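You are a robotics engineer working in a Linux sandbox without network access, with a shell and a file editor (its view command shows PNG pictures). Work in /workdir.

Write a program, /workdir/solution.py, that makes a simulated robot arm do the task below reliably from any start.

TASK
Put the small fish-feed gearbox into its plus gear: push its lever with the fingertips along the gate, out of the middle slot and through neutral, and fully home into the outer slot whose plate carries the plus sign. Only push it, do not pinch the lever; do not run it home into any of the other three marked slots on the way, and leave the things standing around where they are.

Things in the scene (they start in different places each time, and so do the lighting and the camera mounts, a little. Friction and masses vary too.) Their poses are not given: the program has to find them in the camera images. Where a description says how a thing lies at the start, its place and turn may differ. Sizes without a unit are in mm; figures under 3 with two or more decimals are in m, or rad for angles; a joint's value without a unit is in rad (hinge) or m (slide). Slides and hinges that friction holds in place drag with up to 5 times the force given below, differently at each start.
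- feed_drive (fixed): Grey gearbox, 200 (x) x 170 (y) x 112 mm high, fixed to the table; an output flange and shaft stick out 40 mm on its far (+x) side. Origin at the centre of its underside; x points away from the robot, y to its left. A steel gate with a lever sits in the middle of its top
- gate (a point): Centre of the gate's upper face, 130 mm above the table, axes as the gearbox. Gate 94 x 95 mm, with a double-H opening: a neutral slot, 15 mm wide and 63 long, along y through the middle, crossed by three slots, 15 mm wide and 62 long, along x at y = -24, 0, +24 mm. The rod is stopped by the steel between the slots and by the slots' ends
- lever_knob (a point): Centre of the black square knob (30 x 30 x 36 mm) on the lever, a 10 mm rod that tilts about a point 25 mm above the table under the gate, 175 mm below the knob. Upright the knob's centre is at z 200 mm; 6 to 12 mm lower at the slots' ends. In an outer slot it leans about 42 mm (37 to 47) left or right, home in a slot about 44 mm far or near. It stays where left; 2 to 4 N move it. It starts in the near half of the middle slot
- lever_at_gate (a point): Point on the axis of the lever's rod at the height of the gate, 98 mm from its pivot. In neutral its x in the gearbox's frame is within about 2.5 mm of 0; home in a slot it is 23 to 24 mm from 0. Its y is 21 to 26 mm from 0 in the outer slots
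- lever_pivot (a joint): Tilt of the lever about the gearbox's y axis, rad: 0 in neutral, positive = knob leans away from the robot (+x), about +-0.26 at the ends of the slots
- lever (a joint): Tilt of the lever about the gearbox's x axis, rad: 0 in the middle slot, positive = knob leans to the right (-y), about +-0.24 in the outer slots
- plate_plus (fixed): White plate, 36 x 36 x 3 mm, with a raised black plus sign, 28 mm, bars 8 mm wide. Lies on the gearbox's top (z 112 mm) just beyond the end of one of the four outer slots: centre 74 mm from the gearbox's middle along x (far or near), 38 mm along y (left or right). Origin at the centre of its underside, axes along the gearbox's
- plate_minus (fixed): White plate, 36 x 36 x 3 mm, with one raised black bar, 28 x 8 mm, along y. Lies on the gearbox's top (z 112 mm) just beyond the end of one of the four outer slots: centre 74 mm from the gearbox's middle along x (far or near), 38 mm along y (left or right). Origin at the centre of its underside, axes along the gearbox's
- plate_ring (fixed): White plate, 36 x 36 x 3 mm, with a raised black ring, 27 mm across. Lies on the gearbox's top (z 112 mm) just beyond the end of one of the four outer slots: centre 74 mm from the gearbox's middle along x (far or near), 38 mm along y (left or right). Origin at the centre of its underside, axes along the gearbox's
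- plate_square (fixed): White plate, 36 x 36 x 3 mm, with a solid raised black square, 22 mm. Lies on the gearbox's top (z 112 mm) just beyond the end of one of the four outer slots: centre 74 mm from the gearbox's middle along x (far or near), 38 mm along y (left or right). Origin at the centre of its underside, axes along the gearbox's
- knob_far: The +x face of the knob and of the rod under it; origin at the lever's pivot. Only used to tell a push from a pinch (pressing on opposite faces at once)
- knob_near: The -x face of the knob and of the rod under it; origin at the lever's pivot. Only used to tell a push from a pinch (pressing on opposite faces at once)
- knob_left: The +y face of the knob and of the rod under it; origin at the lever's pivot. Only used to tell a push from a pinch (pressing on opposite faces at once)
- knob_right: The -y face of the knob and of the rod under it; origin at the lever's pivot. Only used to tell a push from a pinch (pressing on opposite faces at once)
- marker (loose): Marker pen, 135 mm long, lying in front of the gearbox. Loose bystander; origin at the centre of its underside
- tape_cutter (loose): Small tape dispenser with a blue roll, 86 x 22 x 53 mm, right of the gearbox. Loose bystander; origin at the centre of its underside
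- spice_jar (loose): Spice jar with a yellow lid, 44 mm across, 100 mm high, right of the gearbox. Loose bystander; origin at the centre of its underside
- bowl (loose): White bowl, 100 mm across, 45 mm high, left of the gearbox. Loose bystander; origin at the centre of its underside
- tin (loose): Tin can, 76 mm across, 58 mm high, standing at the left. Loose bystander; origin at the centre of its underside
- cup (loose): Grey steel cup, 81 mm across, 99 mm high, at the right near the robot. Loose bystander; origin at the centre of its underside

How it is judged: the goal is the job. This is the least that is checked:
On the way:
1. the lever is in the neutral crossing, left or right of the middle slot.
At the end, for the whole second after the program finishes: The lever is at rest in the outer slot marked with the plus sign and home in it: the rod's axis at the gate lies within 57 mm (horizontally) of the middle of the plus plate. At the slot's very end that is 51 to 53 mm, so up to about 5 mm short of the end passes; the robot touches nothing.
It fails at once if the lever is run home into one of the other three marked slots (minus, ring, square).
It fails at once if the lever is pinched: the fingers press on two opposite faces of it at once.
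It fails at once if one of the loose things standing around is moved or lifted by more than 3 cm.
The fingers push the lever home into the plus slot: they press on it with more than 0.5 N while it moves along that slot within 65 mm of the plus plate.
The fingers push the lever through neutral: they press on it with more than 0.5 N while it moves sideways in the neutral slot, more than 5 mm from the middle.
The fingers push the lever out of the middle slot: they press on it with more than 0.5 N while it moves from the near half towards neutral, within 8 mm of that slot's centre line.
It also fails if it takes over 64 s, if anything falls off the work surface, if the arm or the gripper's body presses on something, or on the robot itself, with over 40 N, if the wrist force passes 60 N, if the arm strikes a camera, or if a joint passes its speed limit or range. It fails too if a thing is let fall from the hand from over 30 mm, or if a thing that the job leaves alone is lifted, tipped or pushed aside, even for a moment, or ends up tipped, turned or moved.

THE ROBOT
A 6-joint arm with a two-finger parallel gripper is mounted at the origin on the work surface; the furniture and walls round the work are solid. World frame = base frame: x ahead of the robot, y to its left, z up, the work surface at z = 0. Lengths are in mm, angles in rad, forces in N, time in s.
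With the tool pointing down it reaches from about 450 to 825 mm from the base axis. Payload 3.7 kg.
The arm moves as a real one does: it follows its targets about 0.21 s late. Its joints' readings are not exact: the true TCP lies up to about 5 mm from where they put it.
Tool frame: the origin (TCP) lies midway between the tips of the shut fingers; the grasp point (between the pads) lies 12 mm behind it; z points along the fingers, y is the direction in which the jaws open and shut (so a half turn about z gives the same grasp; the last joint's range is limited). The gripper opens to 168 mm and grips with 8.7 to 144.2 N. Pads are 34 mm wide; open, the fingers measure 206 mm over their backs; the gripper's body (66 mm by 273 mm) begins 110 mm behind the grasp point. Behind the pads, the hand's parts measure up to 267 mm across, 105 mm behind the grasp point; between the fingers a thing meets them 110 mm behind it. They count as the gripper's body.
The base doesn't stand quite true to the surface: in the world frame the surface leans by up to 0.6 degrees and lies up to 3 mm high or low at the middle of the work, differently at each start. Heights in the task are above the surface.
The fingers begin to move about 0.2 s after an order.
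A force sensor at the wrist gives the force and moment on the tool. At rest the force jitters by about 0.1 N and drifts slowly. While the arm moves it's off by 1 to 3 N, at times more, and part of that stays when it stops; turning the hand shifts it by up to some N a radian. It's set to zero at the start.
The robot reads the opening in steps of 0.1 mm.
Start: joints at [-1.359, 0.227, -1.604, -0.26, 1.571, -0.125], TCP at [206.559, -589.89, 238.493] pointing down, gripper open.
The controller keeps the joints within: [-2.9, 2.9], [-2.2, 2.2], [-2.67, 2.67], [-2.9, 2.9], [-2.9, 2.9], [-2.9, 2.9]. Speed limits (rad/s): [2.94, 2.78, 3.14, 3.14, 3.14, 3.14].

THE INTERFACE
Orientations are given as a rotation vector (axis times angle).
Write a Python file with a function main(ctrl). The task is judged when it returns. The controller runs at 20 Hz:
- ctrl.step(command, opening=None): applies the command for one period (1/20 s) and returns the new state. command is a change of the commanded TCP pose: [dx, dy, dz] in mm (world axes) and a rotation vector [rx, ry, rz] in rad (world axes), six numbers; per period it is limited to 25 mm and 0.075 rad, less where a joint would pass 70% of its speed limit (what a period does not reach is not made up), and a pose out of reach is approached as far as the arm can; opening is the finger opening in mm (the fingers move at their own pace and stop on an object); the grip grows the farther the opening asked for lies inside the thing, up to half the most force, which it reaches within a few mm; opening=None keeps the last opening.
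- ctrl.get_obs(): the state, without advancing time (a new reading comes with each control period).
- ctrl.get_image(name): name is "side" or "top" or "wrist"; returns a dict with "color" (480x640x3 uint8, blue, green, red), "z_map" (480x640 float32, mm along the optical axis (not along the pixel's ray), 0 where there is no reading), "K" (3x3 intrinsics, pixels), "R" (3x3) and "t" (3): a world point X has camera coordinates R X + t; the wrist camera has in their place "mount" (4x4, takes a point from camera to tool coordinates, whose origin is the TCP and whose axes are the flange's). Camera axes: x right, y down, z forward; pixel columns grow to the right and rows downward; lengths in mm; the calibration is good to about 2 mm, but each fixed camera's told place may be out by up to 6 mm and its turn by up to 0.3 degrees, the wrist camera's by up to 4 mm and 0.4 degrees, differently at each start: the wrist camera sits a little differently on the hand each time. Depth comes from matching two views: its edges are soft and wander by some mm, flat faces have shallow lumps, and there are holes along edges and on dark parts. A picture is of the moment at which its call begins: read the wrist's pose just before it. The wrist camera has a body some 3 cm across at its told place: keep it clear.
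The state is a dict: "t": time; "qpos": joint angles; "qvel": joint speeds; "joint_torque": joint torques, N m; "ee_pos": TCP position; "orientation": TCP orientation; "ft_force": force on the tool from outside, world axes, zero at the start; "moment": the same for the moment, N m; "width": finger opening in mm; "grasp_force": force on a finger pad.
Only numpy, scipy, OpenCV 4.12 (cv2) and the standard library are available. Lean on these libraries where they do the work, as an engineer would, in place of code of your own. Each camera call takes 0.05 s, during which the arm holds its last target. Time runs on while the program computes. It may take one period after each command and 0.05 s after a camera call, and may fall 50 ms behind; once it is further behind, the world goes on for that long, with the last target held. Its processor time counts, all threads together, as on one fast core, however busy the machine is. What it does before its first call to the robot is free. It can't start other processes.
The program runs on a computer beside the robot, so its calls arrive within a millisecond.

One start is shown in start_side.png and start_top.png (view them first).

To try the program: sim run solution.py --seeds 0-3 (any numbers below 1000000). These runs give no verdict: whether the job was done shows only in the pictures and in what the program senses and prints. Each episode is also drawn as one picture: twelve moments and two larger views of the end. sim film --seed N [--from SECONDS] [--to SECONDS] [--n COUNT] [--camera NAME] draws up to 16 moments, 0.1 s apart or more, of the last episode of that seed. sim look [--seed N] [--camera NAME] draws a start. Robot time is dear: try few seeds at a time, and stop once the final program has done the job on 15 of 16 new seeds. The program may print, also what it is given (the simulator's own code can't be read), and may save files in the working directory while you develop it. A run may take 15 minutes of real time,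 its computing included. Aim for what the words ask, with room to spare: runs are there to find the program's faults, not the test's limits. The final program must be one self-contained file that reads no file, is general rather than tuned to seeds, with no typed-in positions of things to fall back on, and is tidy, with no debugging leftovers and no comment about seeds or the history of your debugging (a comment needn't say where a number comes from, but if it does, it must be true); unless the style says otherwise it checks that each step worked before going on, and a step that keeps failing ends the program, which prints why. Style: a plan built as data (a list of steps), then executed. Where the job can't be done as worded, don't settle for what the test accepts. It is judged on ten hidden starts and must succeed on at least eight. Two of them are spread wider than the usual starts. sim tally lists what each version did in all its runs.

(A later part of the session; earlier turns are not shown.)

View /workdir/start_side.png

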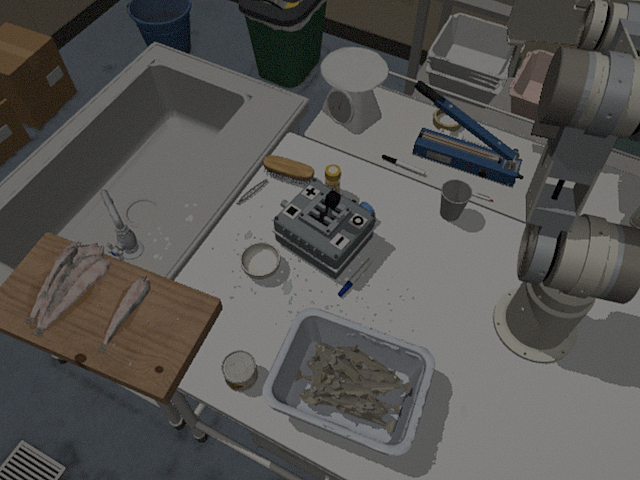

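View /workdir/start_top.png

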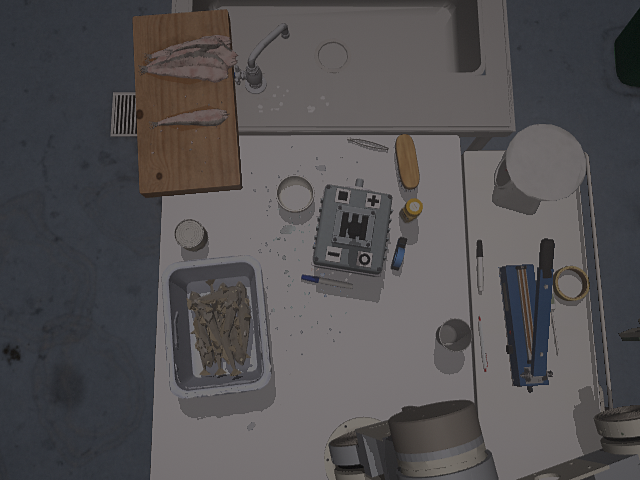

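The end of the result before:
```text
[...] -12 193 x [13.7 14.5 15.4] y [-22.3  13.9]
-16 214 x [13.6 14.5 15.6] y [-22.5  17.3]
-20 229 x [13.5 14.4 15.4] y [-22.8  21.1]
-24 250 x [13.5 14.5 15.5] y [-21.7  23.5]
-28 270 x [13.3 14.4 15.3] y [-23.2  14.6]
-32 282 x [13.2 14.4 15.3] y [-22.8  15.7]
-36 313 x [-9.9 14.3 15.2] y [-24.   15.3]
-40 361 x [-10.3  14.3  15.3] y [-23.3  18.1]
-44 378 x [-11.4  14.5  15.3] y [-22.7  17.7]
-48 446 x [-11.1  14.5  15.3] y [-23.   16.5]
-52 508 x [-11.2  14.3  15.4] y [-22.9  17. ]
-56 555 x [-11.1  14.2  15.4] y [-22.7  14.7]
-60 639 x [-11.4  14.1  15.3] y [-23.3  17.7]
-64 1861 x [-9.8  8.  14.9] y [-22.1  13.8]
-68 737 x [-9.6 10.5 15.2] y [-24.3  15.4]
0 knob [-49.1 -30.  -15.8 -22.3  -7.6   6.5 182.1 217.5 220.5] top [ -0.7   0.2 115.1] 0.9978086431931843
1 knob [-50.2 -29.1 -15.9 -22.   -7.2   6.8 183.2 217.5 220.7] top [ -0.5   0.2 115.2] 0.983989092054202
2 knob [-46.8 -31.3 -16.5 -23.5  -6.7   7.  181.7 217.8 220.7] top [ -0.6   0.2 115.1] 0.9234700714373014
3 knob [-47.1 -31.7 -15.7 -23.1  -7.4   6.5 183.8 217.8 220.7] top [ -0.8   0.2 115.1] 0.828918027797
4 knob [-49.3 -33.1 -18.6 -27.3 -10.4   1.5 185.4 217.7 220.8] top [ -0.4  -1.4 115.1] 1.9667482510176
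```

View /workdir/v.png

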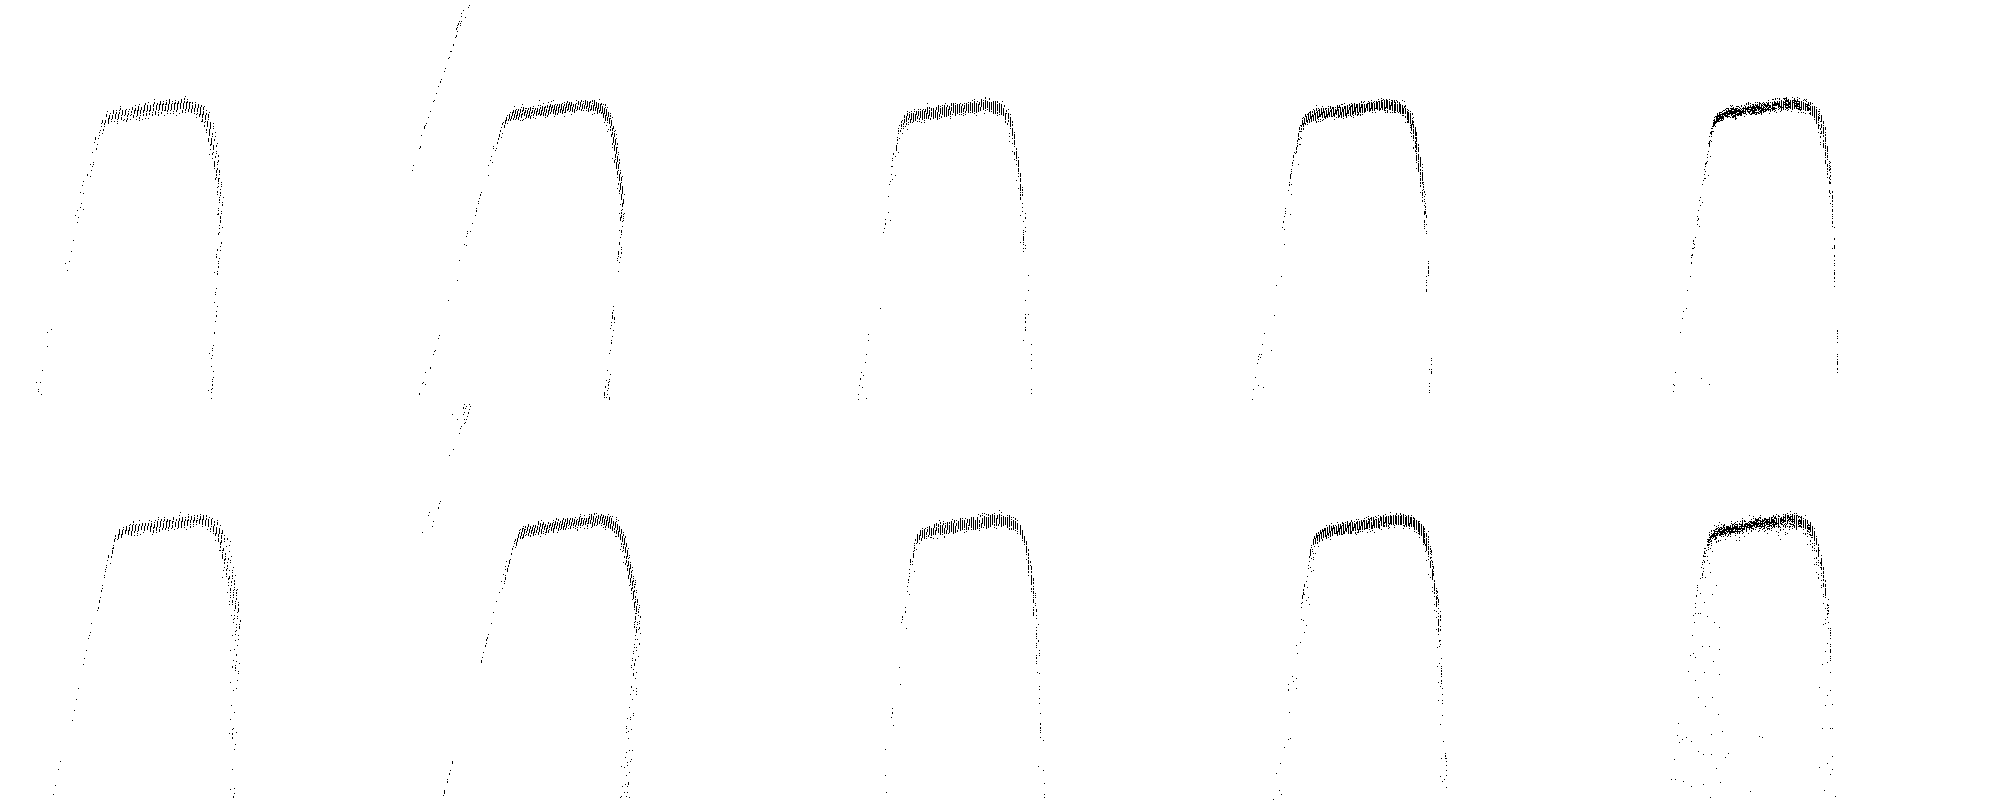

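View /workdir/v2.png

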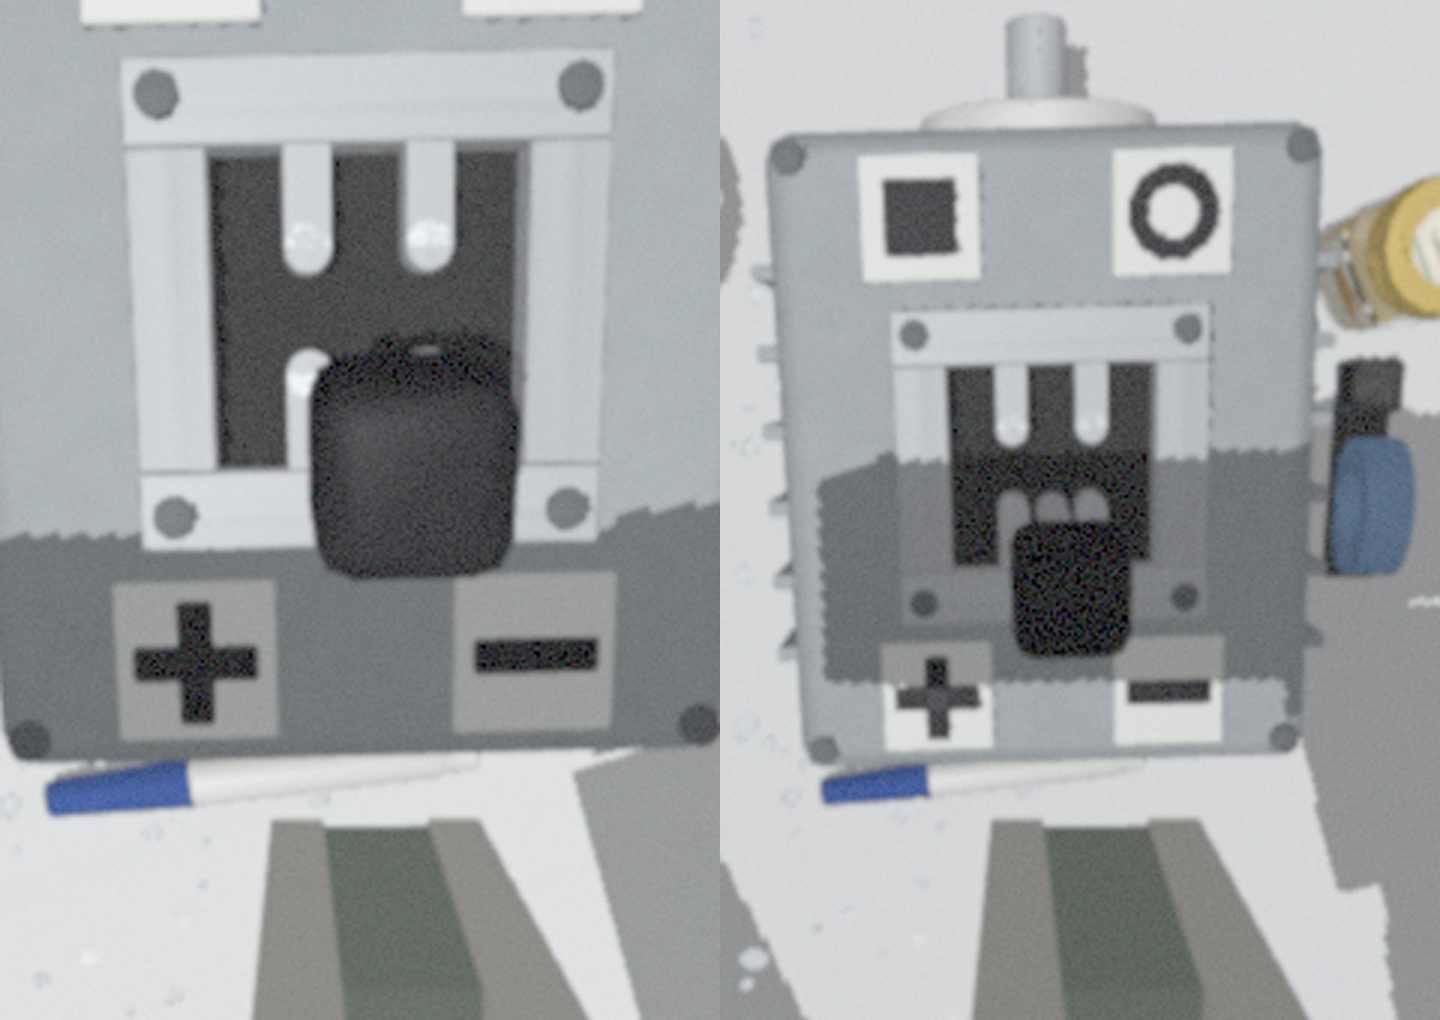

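```bash
cd /workdir; cat > solution.py <<'E'
"""Shift the fish-feed gearbox into its plus gear by pushing its lever with shut fingers.

The top camera finds the gearbox; the wrist camera then reads the four plates, which give the
gearbox's frame and the plus slot. Three strokes follow: to neutral, across to the outer slot, and
home. After every push the hand returns to its viewpoint and the camera checks where the lever is.

Lengths are in mm, angles in rad, forces in N. "Box" coordinates are the gearbox's frame.
"""
from dataclasses import dataclass
from typing import Callable, Optional

import cv2
import numpy as np
from scipy.optimize import linear_sum_assignment
from scipy.spatial.transform import Rotation

X, Y = 0, 1

# Gearbox
BOX_SIZE = np.array([200.0, 170.0])
BOX_TOP = 112.0
SIGN_HEIGHT = 116.0
PLATE_OFFSET = np.array([74.0, 38.0])
CORNERS = np.array([[1, 1], [1, -1], [-1, 1], [-1, -1]])
PIVOT = np.array([0.0, 0.0, 25.0])
GATE_RADIUS = 98.0              # pivot to the rod's point at the gate
KNOB_RADIUS = 175.0             # pivot to the knob's centre
KNOB_TOP_RADIUS = 193.0
KNOB_HALF = 15.0

# Places of the rod at the gate, from the gate's centre
SLOT_END = np.array([23.5, 25.0])       # against the stop, along x and along y
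NEUTRAL_TOLERANCE = 1.2
OUTER_SLOT_FROM = 22.5
HOME_FROM = 21.5

# Hand
FINGER_HALF = np.array([17.0, 19.0])    # shut fingers, along the tool's x and y
VIEWPOINTS = np.array([[-80.0, 0.0, 290.0], [-75.0, 20.0, 320.0], [-85.0, -20.0, 320.0]])
SWING_HEIGHT = 360.0
CLEAR_HEIGHT = 245.0            # fingertips pass over the knob
PUSH_HEIGHT = 194.0
STANDOFF = 14.0                 # gap to the knob while the fingers go down beside it
SHORTFALL = 7.0                 # a first push to neutral stops this early

# Motion
PERIOD = 0.05
SWING_SPEED, FREE_SPEED, PUSH_SPEED, CREEP_SPEED = 330.0, 110.0, 18.0, 4.0
CREEP_ZONE = 8.0                # either side of where a slot's stop is expected
BUMP_FORCE = 12.0
STOP_RISE = 6.0                 # force above the lever's drag that marks a stop
PUSH_FORCE_LIMIT = 34.0
MAX_TRIES = 4
LAST_START = 55.0               # no step begins later than this, s


class StepFailed(Exception):
    """A step did not have its effect; the message says why."""


# ---------------------------------------------------------------- perception

@dataclass
class Frame:
    """A rigid frame given in the world."""
    rotation: np.ndarray
    origin: np.ndarray

    def to_world(self, points):
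        return np.asarray(points) @ self.rotation.T + self.origin

    def from_world(self, points):
        return (np.asarray(points) - self.origin) @ self.rotation

    @property
    def yaw(self):
        return np.arctan2(self.rotation[1, 0], self.rotation[0, 0])


@dataclass
class View:
    """A picture, its camera, and its valid depth readings as world points."""
    grey: np.ndarray
    intrinsics: np.ndarray
    camera: Frame
    points: np.ndarray


def make_view(image, state=None):
    """Place a camera image in the world; the wrist camera needs the robot's state."""
    if "mount" in image:
        tool = Frame(Rotation.from_rotvec(state["orientation"]).as_matrix(), state["ee_pos"])
        mount = image["mount"]
        camera = Frame(tool.rotation @ mount[:3, :3], tool.to_world(mount[:3, 3]))
    else:
        camera = Frame(image["R"].T, -image["R"].T @ image["t"])
    rows, cols = np.nonzero(image["z_map"] > 0)
    rays = np.column_stack([cols, rows, np.ones(len(rows))]) @ np.linalg.inv(image["K"]).T
    points = camera.to_world(rays * image["z_map"][rows, cols][:, None])
    return View(cv2.cvtColor(image["color"], cv2.COLOR_BGR2GRAY), image["K"], camera, points)


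def yaw_matrix(yaw):
    return Rotation.from_euler("z", yaw).as_matrix()


def find_gearbox(view):
    """Rough gearbox frame: the best fit of its outline to the things that are as high as it."""
    cell, size, low = 5.0, 220, np.array([100.0, -550.0])
    at_height = view.points[np.abs(view.points[:, 2] - BOX_TOP - 6) < 24]
    cells = np.round((at_height[:, :2] - low) / cell).astype(int)
    cells = cells[np.all((cells >= 0) & (cells < size), axis=1)]
    occupied = np.zeros((size, size), np.float32)
    occupied[cells[:, 0], cells[:, 1]] = 1

    offsets = np.moveaxis(np.mgrid[-32:33, -32:33], 0, -1) * cell
    best_score, best = 0.0, None
    for yaw in np.radians(np.arange(-70, 71, 2.5)):
        outside = np.max(np.abs(offsets @ yaw_matrix(yaw)[:2, :2]) - BOX_SIZE / 2, axis=-1)
        top, rim = outside < 0, (outside >= 0) & (outside < 25)
        kernel = (top / top.sum() - rim / rim.sum()).astype(np.float32)
        _, score, _, (col, row) = cv2.minMaxLoc(cv2.filter2D(occupied, -1, kernel))
        if score > best_score:
            best_score = score
            best = Frame(yaw_matrix(yaw), np.append(low + cell * np.array([row, col]), 0.0))
    if best_score < 0.55:
        raise StepFailed(f"nothing has the gearbox's shape (best fit {best_score:.2f})")
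    return best


def level_on_top(view, box):
    """Shift and tilt the box frame so that the bare part of the gearbox's top is at BOX_TOP."""
    points = box.from_world(view.points)
    x, y = np.abs(points[:, 0]), np.abs(points[:, 1])
    bare = ((x < 85) & (y > 60) & (y < 75)) | ((x > 58) & (x < 88) & (y < 14))
    points = points[bare & (np.abs(points[:, 2] - BOX_TOP) < 20)]
    if len(points) < 1000:
        raise StepFailed("the gearbox's top is not in view")
    design = np.column_stack([points[:, :2], np.ones(len(points))])
    plane = np.array([0.0, 0.0, np.median(points[:, 2])])
    for limit in (4.0, 2.5, 2.0):
        near = np.abs(design @ plane - points[:, 2]) < limit
        plane = np.linalg.lstsq(design[near], points[near, 2], rcond=None)[0]
    rotation = box.rotation @ Rotation.from_rotvec([plane[1], -plane[0], 0]).as_matrix()
    return Frame(rotation, box.to_world([0, 0, plane[2]]) - BOX_TOP * rotation[:, 2])


def sign_templates(pixel):
    """The four signs as ink masks; rows run along the gearbox's x, columns along its y."""
    half = round(16 / pixel)
    x, y = np.abs(np.mgrid[-half:half + 1, -half:half + 1] * pixel)
    bar, radius = (x <= 4) & (y <= 14), np.hypot(x, y)
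    masks = {"plus": bar | bar.T, "minus": bar,
             "ring": (radius <= 13.5) & (radius >= 8), "square": (x <= 11) & (y <= 11)}
    return {name: cv2.GaussianBlur(mask.astype(np.float32), (0, 0), 0.7 / pixel)
            for name, mask in masks.items()}


def ink_patch(view, box, centre, reach, pixel):
    """Straight-down picture of the black ink round a plate, with light and shadow divided out."""
    half = round(reach / pixel)
    xy = np.moveaxis(np.mgrid[-half:half + 1, -half:half + 1], 0, -1) * pixel + centre
    grid = np.dstack([xy, np.full(xy.shape[:2], SIGN_HEIGHT)])
    projected = view.camera.from_world(box.to_world(grid)) @ view.intrinsics.T
    pixels = (projected[..., :2] / projected[..., 2:]).astype(np.float32)
    patch = cv2.remap(view.grey.astype(np.float32), pixels, None, cv2.INTER_LINEAR,
                      borderMode=cv2.BORDER_REPLICATE)
    patch = cv2.GaussianBlur(patch, (0, 0), 0.5 / pixel)
    width = 2 * round(14 / pixel) + 1
    paper = cv2.morphologyEx(patch, cv2.MORPH_CLOSE, np.ones((width, width), np.uint8))
    return np.clip((0.45 - patch / np.maximum(paper, 1)) / 0.2, 0, 1).astype(np.float32)


def read_plates(view, box):
    """Match the signs. Returns the box frame fitted to them and the plus plate's corner."""
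    pixel, search = 0.5, 14.0
    templates = sign_templates(pixel)
    nominal = CORNERS * PLATE_OFFSET
    scores, places = np.zeros((4, 4)), np.zeros((4, 4, 2))
    for plate, centre in enumerate(nominal):
        ink = ink_patch(view, box, centre, 16 + search, pixel)
        for sign, template in enumerate(templates.values()):
            match = cv2.matchTemplate(ink, template, cv2.TM_CCOEFF_NORMED)
            _, scores[plate, sign], _, (col, row) = cv2.minMaxLoc(match)
            places[plate, sign] = centre + np.array([row, col]) * pixel - search
    plates, signs = linear_sum_assignment(scores, maximize=True)
    plus_sign = list(templates).index("plus")
    plus_plate = list(signs).index(plus_sign)
    if scores[plates, signs].min() < 0.6 or scores[:, plus_sign].argmax() != plus_plate:
        raise StepFailed(f"the signs are unclear (matches {scores[plates, signs].round(2)})")

    seen = places[plates, signs]
    middle = seen.mean(axis=0)
    turn, misfit = Rotation.align_vectors(np.pad(seen - middle, ((0, 0), (0, 1))),
                                          np.pad(nominal, ((0, 0), (0, 1))))
    if misfit > 7.0:
        raise StepFailed(f"the plates do not lie as on the gearbox (misfit {misfit:.1f} mm)")
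    fitted = Frame(box.rotation @ turn.as_matrix(), box.to_world(np.append(middle, 0.0)))
    return fitted, CORNERS[plus_plate]


def find_lever(views, box):
    """The rod's (x, y) at the gate, from the middle of the knob's top face."""
    arms = np.vstack([box.from_world(view.points) for view in views]) - PIVOT
    arms = arms[(arms[:, 2] > 160) & np.all(np.abs(arms[:, :2]) < 75, axis=1)]
    radii = np.linalg.norm(arms, axis=1)
    near_top = np.abs(radii - KNOB_TOP_RADIUS) < 9
    if near_top.sum() < 200:
        raise StepFailed("the knob is not in view")
    face = np.abs(radii - np.median(radii[near_top])) < 2.5
    spots = (KNOB_TOP_RADIUS * arms[face] / radii[face, None])[:, :2]
    spots = spots[np.linalg.norm(spots - np.median(spots, axis=0), axis=1) < 24]
    outline = cv2.moments(cv2.convexHull(spots.astype(np.float32)))
    if not 400 < outline["m00"] < 1150:
        raise StepFailed(f"the knob's top looks wrong ({outline['m00']:.0f} mm2)")
    middle = np.array([outline["m10"], outline["m01"]]) / outline["m00"]
    return middle * GATE_RADIUS / KNOB_TOP_RADIUS


# ---------------------------------------------------------------- motion

def pointing_down(yaw):
    return Rotation.from_euler("xz", [np.pi, yaw])


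def to_cylindrical(point):
    return np.array([np.hypot(point[0], point[1]), np.arctan2(point[1], point[0]), point[2]])


class Arm:
    """Keeps the commanded pose and moves it, watching the wrist force."""

    def __init__(self, ctrl):
        self.ctrl = ctrl
        self.state = ctrl.get_obs()
        self.take_measured_pose()

    def take_measured_pose(self):
        self.position = np.array(self.state["ee_pos"], float)
        self.orientation = Rotation.from_rotvec(self.state["orientation"])

    def command(self, position, orientation=None):
        """One control period towards a pose, with the fingers shut."""
        orientation = self.orientation if orientation is None else orientation
        turn = (orientation * self.orientation.inv()).as_rotvec()
        self.state = self.ctrl.step(np.concatenate([position - self.position, turn]), 0.0)
        self.position, self.orientation = np.array(position, float), orientation

    def hold(self, seconds):
        for _ in range(round(seconds / PERIOD)):
            self.command(self.position)

    def follow(self, path, length, speed, orientation=None, guarded=True):
        """Ease along path(0..1). A guarded move backs off and fails if the hand meets anything."""
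        first = self.orientation
        turn = np.zeros(3) if orientation is None else (orientation * first.inv()).as_rotvec()
        duration = max(length / speed, np.linalg.norm(turn) / 0.6, 0.12 * length ** (1 / 3))
        count = int(duration / PERIOD) + 1
        free_force, trail = self.state["ft_force"].copy(), [self.position]
        for share in np.arange(1, count + 1) / count:
            eased = share * share * (3 - 2 * share)
            self.command(path(eased), Rotation.from_rotvec(eased * turn) * first)
            if guarded and np.linalg.norm(self.state["ft_force"] - free_force) > BUMP_FORCE:
                for position in trail[::-1]:
                    self.command(position)
                raise StepFailed("the hand met something on its way")
            trail.append(self.position)

    def move(self, goal, orientation=None, speed=FREE_SPEED, guarded=True):
        start = self.position
        self.follow(lambda share: start + share * (goal - start), np.linalg.norm(goal - start),
                    speed, orientation, guarded)

    def swing(self, goal, orientation):
        """Move on an arc round the base."""
        start, end = to_cylindrical(self.position), to_cylindrical(goal)

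        def path(share):
            radius, angle, height = start + share * (end - start)
            return np.array([radius * np.cos(angle), radius * np.sin(angle), height])

        self.follow(path, np.linalg.norm(goal - self.position), SWING_SPEED, orientation)

    def settle(self):
        """Wait for the arm to catch up, and check that it is where it was sent."""
        self.hold(0.5)
        miss = np.linalg.norm(self.state["ee_pos"] - self.position)
        if miss > 4.0:
            self.take_measured_pose()
            raise StepFailed(f"the arm stopped {miss:.0f} mm from its target")

    def push(self, direction, distance, creep_from=np.inf):
        """Advance along a direction; True if a stop was felt before the distance was covered.

        Beyond creep_from the hand goes slowly, and a rise over the drag felt so far is the stop.
        """
        start, free_force = self.position, self.state["ft_force"].copy()
        sent, drag = 0.0, 0.0
        periods_left = round(0.5 / PERIOD)
        while periods_left:
            speed = CREEP_SPEED if sent >= creep_from else PUSH_SPEED
            sent = min(sent + speed * PERIOD, distance)
            periods_left -= sent >= distance
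            self.command(start + sent * direction)
            force = self.state["ft_force"] - free_force
            resistance = -force @ direction
            if sent < creep_from:
                drag = max(drag, resistance)
            if resistance > drag + STOP_RISE or np.linalg.norm(force) > PUSH_FORCE_LIMIT:
                reached = (self.state["ee_pos"] - start) @ direction
                self.command(start + (reached - 2.0) * direction)
                return True
        return False

    def wrist_view(self):
        self.state = self.ctrl.get_obs()
        return make_view(self.ctrl.get_image("wrist"), self.state)


# ---------------------------------------------------------------- the job

def touch_point(lever, axis, sense):
    """TCP in box coordinates at which the fingers, pushing in a sense along an axis, touch."""
    sine = sense * lever[axis] / GATE_RADIUS
    cosine = np.sqrt(1 - sine ** 2)
    # A knob leaning towards the fingers meets them with its top edge, otherwise with its face.
    by_top_edge = KNOB_TOP_RADIUS * sine - KNOB_HALF * cosine
    by_face = ((PUSH_HEIGHT - PIVOT[2]) * sine - KNOB_HALF) / cosine
    point = np.append(lever * KNOB_RADIUS / GATE_RADIUS, PUSH_HEIGHT)
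    point[axis] = sense * (min(by_top_edge, by_face) - FINGER_HALF[axis])
    return point


class Job:
    """What is known of the gearbox, and the actions and checks that the plan is made of."""

    def __init__(self, ctrl):
        self.arm = Arm(ctrl)
        self.box = None
        self.plus_corner = None     # signs of the plus plate's x and y
        self.lever = None           # the rod's (x, y) at the gate, as last seen
        self.viewpoint = None
        self.surveys = 0
        self.touch_error = {}       # per sense along x: true less predicted TCP at the touch

    def locate(self):
        self.box = find_gearbox(make_view(self.arm.ctrl.get_image("top")))

    def hover(self):
        self.arm.move(np.append(self.arm.position[:2], SWING_HEIGHT))
        above = np.append(self.box.to_world(VIEWPOINTS[0])[:2], SWING_HEIGHT)
        self.arm.swing(above, pointing_down(self.box.yaw))

    def survey(self):
        """Read the plates and find the lever; each new try looks from another place."""
        self.viewpoint = self.box.to_world(VIEWPOINTS[self.surveys % len(VIEWPOINTS)])
        self.surveys += 1
        self.arm.move(self.viewpoint)
        self.arm.settle()
        view, box = self.arm.wrist_view(), self.box
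        for _ in range(2):
            box, self.plus_corner = read_plates(view, level_on_top(view, box))
        self.box = box
        self.lever = find_lever([view, self.arm.wrist_view()], box)

    def look(self):
        """Rise clear of the knob, return to the viewpoint and find the lever."""
        self.lever = None
        here = self.box.from_world(self.arm.position)
        if here[2] < CLEAR_HEIGHT:
            self.arm.move(self.box.to_world(np.append(here[:2], CLEAR_HEIGHT)))
        self.arm.move(self.viewpoint)
        self.arm.settle()
        self.lever = find_lever([self.arm.wrist_view() for _ in range(2)], self.box)

    def stroke(self, axis, sense, end, to_stop):
        """Go down behind the knob, push until the TCP's box coordinate is end, and look."""
        direction = sense * self.box.rotation[:, axis]
        start = touch_point(self.lever, axis, sense)
        start[axis] -= sense * STANDOFF
        distance = sense * (end - start[axis])
        self.lever = None
        self.arm.move(self.box.to_world(np.append(start[:2], CLEAR_HEIGHT)),
                      pointing_down(self.box.yaw))
        self.arm.move(self.box.to_world(start), speed=FREE_SPEED / 2)
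        self.arm.settle()
        if to_stop:
            stopped = self.arm.push(direction, distance + CREEP_ZONE, distance - CREEP_ZONE)
        else:
            stopped = self.arm.push(direction, distance)
        self.arm.move(self.arm.position - STANDOFF * direction, guarded=False)
        self.arm.hold(0.2)
        self.look()
        return stopped

    def push_to_neutral(self):
        """No stop marks neutral, so a first push falls short and shows where the fingers touch."""
        sense = 1 if self.lever[X] < 0 else -1
        end = touch_point(np.array([0.0, self.lever[Y]]), X, sense)[X]
        end += self.touch_error.get(sense, -sense * SHORTFALL)
        if self.stroke(X, sense, end, to_stop=False):
            raise StepFailed("the lever would not move")
        self.touch_error[sense] = end - touch_point(self.lever, X, sense)[X]

    def push_to_stop(self, axis):
        sense = self.plus_corner[axis]
        goal = self.lever.copy()
        goal[axis] = sense * SLOT_END[axis]
        self.stroke(axis, sense, touch_point(goal, axis, sense)[axis], to_stop=True)

    def in_neutral(self):
        return abs(self.lever[X]) <= NEUTRAL_TOLERANCE

    def at_outer_slot(self):
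        return self.plus_corner[Y] * self.lever[Y] >= OUTER_SLOT_FROM

    def is_home(self):
        return np.all(self.plus_corner * self.lever >= [HOME_FROM, OUTER_SLOT_FROM - 2.5])


@dataclass
class Step:
    name: str
    action: Callable                    # raises StepFailed if it goes wrong
    goal: Optional[Callable] = None     # test of the lever's place; skips the step if it holds
    retry_from: Optional[str] = None    # step to go back to after a failure, if not this one


def build_plan(job):
    return [
        Step("find the gearbox", job.locate),
        Step("go over it", job.hover),
        Step("read the plates", job.survey),
        Step("push to neutral", job.push_to_neutral, job.in_neutral),
        Step("push across", lambda: job.push_to_stop(Y), job.at_outer_slot, "push to neutral"),
        Step("push home", lambda: job.push_to_stop(X), job.is_home),
    ]


def perform(step, job):
    if step.goal is None:
        step.action()
        return
    if job.lever is None:
        job.look()
    if not step.goal():
        step.action()
    if not step.goal():
        raise StepFailed(f"the rod is at {job.lever.round(1)} mm in the gate")


def execute(plan, job):
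    """Run the steps in order, trying again after a failure. True if all of them worked."""
    names = [step.name for step in plan]
    tries = dict.fromkeys(names, 0)
    index = 0
    while index < len(plan):
        step = plan[index]
        if job.arm.state["t"] > LAST_START:
            print(f"Stopped: no time left to {step.name}.")
            return False
        try:
            perform(step, job)
        except StepFailed as reason:
            tries[step.name] += 1
            if tries[step.name] >= MAX_TRIES:
                print(f"Stopped: could not {step.name}: {reason}.")
                return False
            print(f"{step.name}: not yet, {reason}")
            index = names.index(step.retry_from or step.name)
        else:
            print(f"{step.name}: done")
            index += 1
    return True


def main(ctrl):
    job = Job(ctrl)
    if execute(build_plan(job), job):
        print(f"In plus gear: the rod is at {job.lever.round(1)} mm in the gate, "
              f"the plus plate at {job.plus_corner * PLATE_OFFSET}.")
E
cat > off.py <<'E'
import numpy as np,pickle,glob,time,solution as S
np.set_printoptions(precision=2,suppress=True,linewidth=200)
o=S.linear_sum_assignment
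def l(s,**k):
    r=o(s,**k); l.s=s; return r
S.linear_sum_assignment=l
for f in sorted(glob.glob('data/hov*')):
    d=pickle.load(open(f,'rb')); t=time.time()
    b0=S.find_gearbox(S.make_view(d['top'])); print(b0.origin,b0.yaw,d['box'],time.time()-t)
    for n,(ob,im,_) in enumerate(d['shots'][:5]):
        v=S.make_view(im,ob); b=b0;t=time.time()
        try:
            for _ in range(2): b,c=S.read_plates(v,S.level_on_top(v,b))
            bk=b
            print(n,b.to_world([0,0,112]),np.degrees(b.yaw),b.rotation[:,2]*100,c,S.find_lever([v],b),time.time()-t)
            if n<1: print(l.s)
        except S.StepFailed as e: print(n,e,S.find_lever([v],bk))
E
python3 off.py
```

```text
[545.  45.   0.] -0.26179938779914946 (547.0500640869141, 40.65000915527344, np.float64(-0.32175060604625016)) 0.17152643203735352
0 [537.53  44.16 118.34] -17.15624769927037 [-0.49 -1.32 99.99] [-1  1] [-13.35  -0.11] 0.05999398231506348
[[0.51 0.4  0.31 0.91]
 [0.43 0.35 0.94 0.46]
 [0.85 0.61 0.25 0.53]
 [0.58 0.84 0.32 0.38]]
1 [537.88  43.54 118.53] -17.15600273816024 [-0.41 -1.3  99.99] [-1  1] [-13.51  -0.3 ] 0.058780670166015625
2 [538.02  43.12 118.43] -17.301743439733404 [-0.37 -1.34 99.99] [-1  1] [-13.96   0.01] 0.0589289665222168
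3 the signs are unclear (matches [0.   0.   0.9  0.91]) [-13.78  -0.28]
4 [538.81  39.28 118.73] -17.2303502152601 [  0.15  -0.78 100.  ] [-1  1] [-13.72   0.16] 0.07508707046508789
[580. 130.   0.] 0.26179938779914946 (584.5188446044922, 131.43392944335938, np.float64(0.2782996514782511)) 0.1364433765411377
0 [583.48 125.24 115.1 ] 14.961440666101174 [  0.81  -0.3  100.  ] [1 1] [-16.11  -0.81] 0.05592751502990723
[[0.84 0.63 0.27 0.51]
 [0.42 0.34 0.92 0.47]
 [0.56 0.82 0.32 0.36]
 [0.53 0.45 0.26 0.87]]
1 [583.9  125.09 115.2 ] 14.847279735737079 [  0.69  -0.32 100.  ] [1 1] [-16.1   -0.87] 0.05801033973693848
2 the signs are unclear (matches [0.57 0.36 0.86 0.9 ]) [-16.03  -0.83]
3 the signs are unclear (matches [0.   0.   0.88 0.91]) [-16.04  -1.03]
4 [584.16 118.82 115.33] 14.883490003994353 [  0.45   0.09 100.  ] [1 1] [-16.29  -0.78] 0.06480646133422852
```

```bash
cd /workdir; cat > wrap_tail.py <<'E'


_main = main
def main(ctrl):
    import pickle
    log, shots, pushes = [], [], []
    class C:
        def step(s, c, o=None):
            r = ctrl.step(c, o); log.append((np.array(c), r)); return r
        def get_obs(s): return ctrl.get_obs()
        def get_image(s, n):
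            o = ctrl.get_obs(); r = ctrl.get_image(n); shots.append((o, r)); return r
    p0 = Arm.push; l0 = Job.look; jobs = []
    def push(self, d, *a, **k):
        i = len(log); r = p0(self, d, *a, **k); pushes.append((i, len(log), d, a, r)); print('  push', np.round(a, 1), r, 't', self.state['t']); return r
    def look(self):
        l0(self); jobs.append(self); print('  look', self.lever.round(2), self.touch_error)
    Arm.push = push; Job.look = look
    _main(C())
    b = jobs[0].box if jobs else None
    if b: print('box', b.origin.round(1), np.degrees(b.yaw).round(1))
    pickle.dump(dict(log=log, shots=shots, pushes=pushes, box=b and (b.rotation, b.origin)), open("/workdir/data/run_%.0f_%.0f.pkl" % (tuple(b.origin[:2]) if b else (len(log), 0)), "wb"))
E
cat solution.py wrap_tail.py > dev.py; sim run dev.py --seeds 0-1
cat > plot.py <<'E'
import numpy as np,pickle,sys,cv2
rows=[]
for f in sys.argv[1:]:
    d=pickle.load(open(f,'rb')); L=d['log']; row=[]
    for (i,j,u,a,r) in d['pushes'][:4]:
        img=np.full((300,480,3),255,np.uint8); n=np.cross([0,0,1],u)
        F=np.array([o['ft_force'] for _,o in L[i-1:j+14]]);F=F-F[0]
        P=np.array([o['ee_pos'] for _,o in L[i-1:j+14]]);P=(P-P[0])@u
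        for g in range(-10,45,5): cv2.line(img,(0,240-g*6),(480,240-g*6),(220,)*3 if g else (0,0,0))
        for g in range(0,80,10): cv2.line(img,(g*6,0),(g*6,300),(220,)*3)
        cv2.line(img,(int(a[0]*6),0),(int(a[0]*6),300),(0,200,255))
        if len(a)>1: cv2.line(img,(int(a[1]*6),0),(int(a[1]*6),300),(0,200,255))
        for y,c in((-F@u,(0,0,255)),(F@n,(0,160,0)),(F[:,2],(255,0,0))):
            cv2.polylines(img,[np.c_[P*6,240-y*6].astype(np.int32)],False,c)
        cv2.putText(img,f"{f[9:]} {r} {u.round(1)}",(5,15),0,.45,(0,0,0)); row.append(img)
    while len(row)<4: row.append(np.full((300,480,3),255,np.uint8))
    rows.append(np.hstack(row))
cv2.imwrite('v.png',np.vstack(rows))
E
python3 plot.py data/run*
```

View /workdir/v.png

```text
seed 0: ran (63.72 s, 0.17 s of it while the program computed)
  peaks (forces smoothed over 0.04 s; joint_speed as a share of its limit): {'wrist_N': 13.83, 'joint_speed': 0.3}
  printed:
    find the gearbox: done
    go over it: done
    read the plates: not yet, the arm stopped 16 mm from its target
    read the plates: done
      push [33.3] False t 10.1083
      look [-6.69  0.04] {}
    push to neutral: not yet, the rod is at [-6.7  0. ] mm in the gate
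      push [33.3] False t 16.8583
      look [-0.18  0.28] {1: np.float64(6.138639219059613)}
    push to neutral: done
      push [65.6 49.6] True t 27.3583
      look [-0.11 22.37] {1: np.float64(6.489517830285841)}
    push across: not yet, the rod is at [-0.1 22.4] mm in the gate
    push to neutral: done
      push [26.9 10.9] True t 35.1083
      look [-0.14 22.58] {1: np.float64(6.489517830285841)}
    push across: done
      push [63. 47.] True t 44.9083
      look [-21.01  22.29] {1: np.float64(6.489517830285841)}
    push home: not yet, the rod is at [-21.   22.3] mm in the gate
      push [26.6 10.6] True t 52.3583
      look [-20.94  22.41] {1: np.float64(6.489517830285841)}
    push home: not yet, the rod is at [-20.9  22.4] mm in the gate
      push [26.7 10.7] True t 59.8083
      look [-21.03  22.36] {1: np.float64(6.489517830285841)}
    push home: not yet, the rod is at [-21.   22.4] mm in the gate
    Stopped: no time left to push home.
    box [537.7  45.3   6.2] -17.2
seed 1: ran (50.09 s, 0.24 s of it while the program computed)
  peaks (forces smoothed over 0.04 s; joint_speed as a share of its limit): {'wrist_N': 13.53, 'joint_speed': 0.29}
  printed:
    find the gearbox: done
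    go over it: done
    read the plates: done
      push [38.4] False t 9.6167
      look [-6.23 -0.64] {}
    push to neutral: not yet, the rod is at [-6.2 -0.6] mm in the gate
      push [31.5] False t 15.8167
      look [-0.43 -0.93] {1: np.float64(5.241678471078835)}
    push to neutral: done
      push [67.9 51.9] True t 25.5167
      look [-0.22 22.4 ] {1: np.float64(6.094039015122291)}
    push across: not yet, the rod is at [-0.2 22.4] mm in the gate
    push to neutral: done
      push [26.8 10.8] True t 32.4167
      look [-0.33 22.37] {1: np.float64(6.094039015122291)}
    push across: not yet, the rod is at [-0.3 22.4] mm in the gate
    push to neutral: done
      push [26.9 10.9] True t 39.3167
      look [-0.41 22.36] {1: np.float64(6.094039015122291)}
    push across: not yet, the rod is at [-0.4 22.4] mm in the gate
    push to neutral: done
      push [26.9 10.9] True t 46.2167
      look [-0.35 22.34] {1: np.float64(6.094039015122291)}
    Stopped: could not push across: the rod is at [-0.4 22.3] mm in the gate.
    box [582.7 125.4   3.1] 14.8
seed 0 drawn, picture: /workdir/pics/film_6_0.png
seed 1 drawn, picture: /workdir/pics/film_6_1.png
2 run
```

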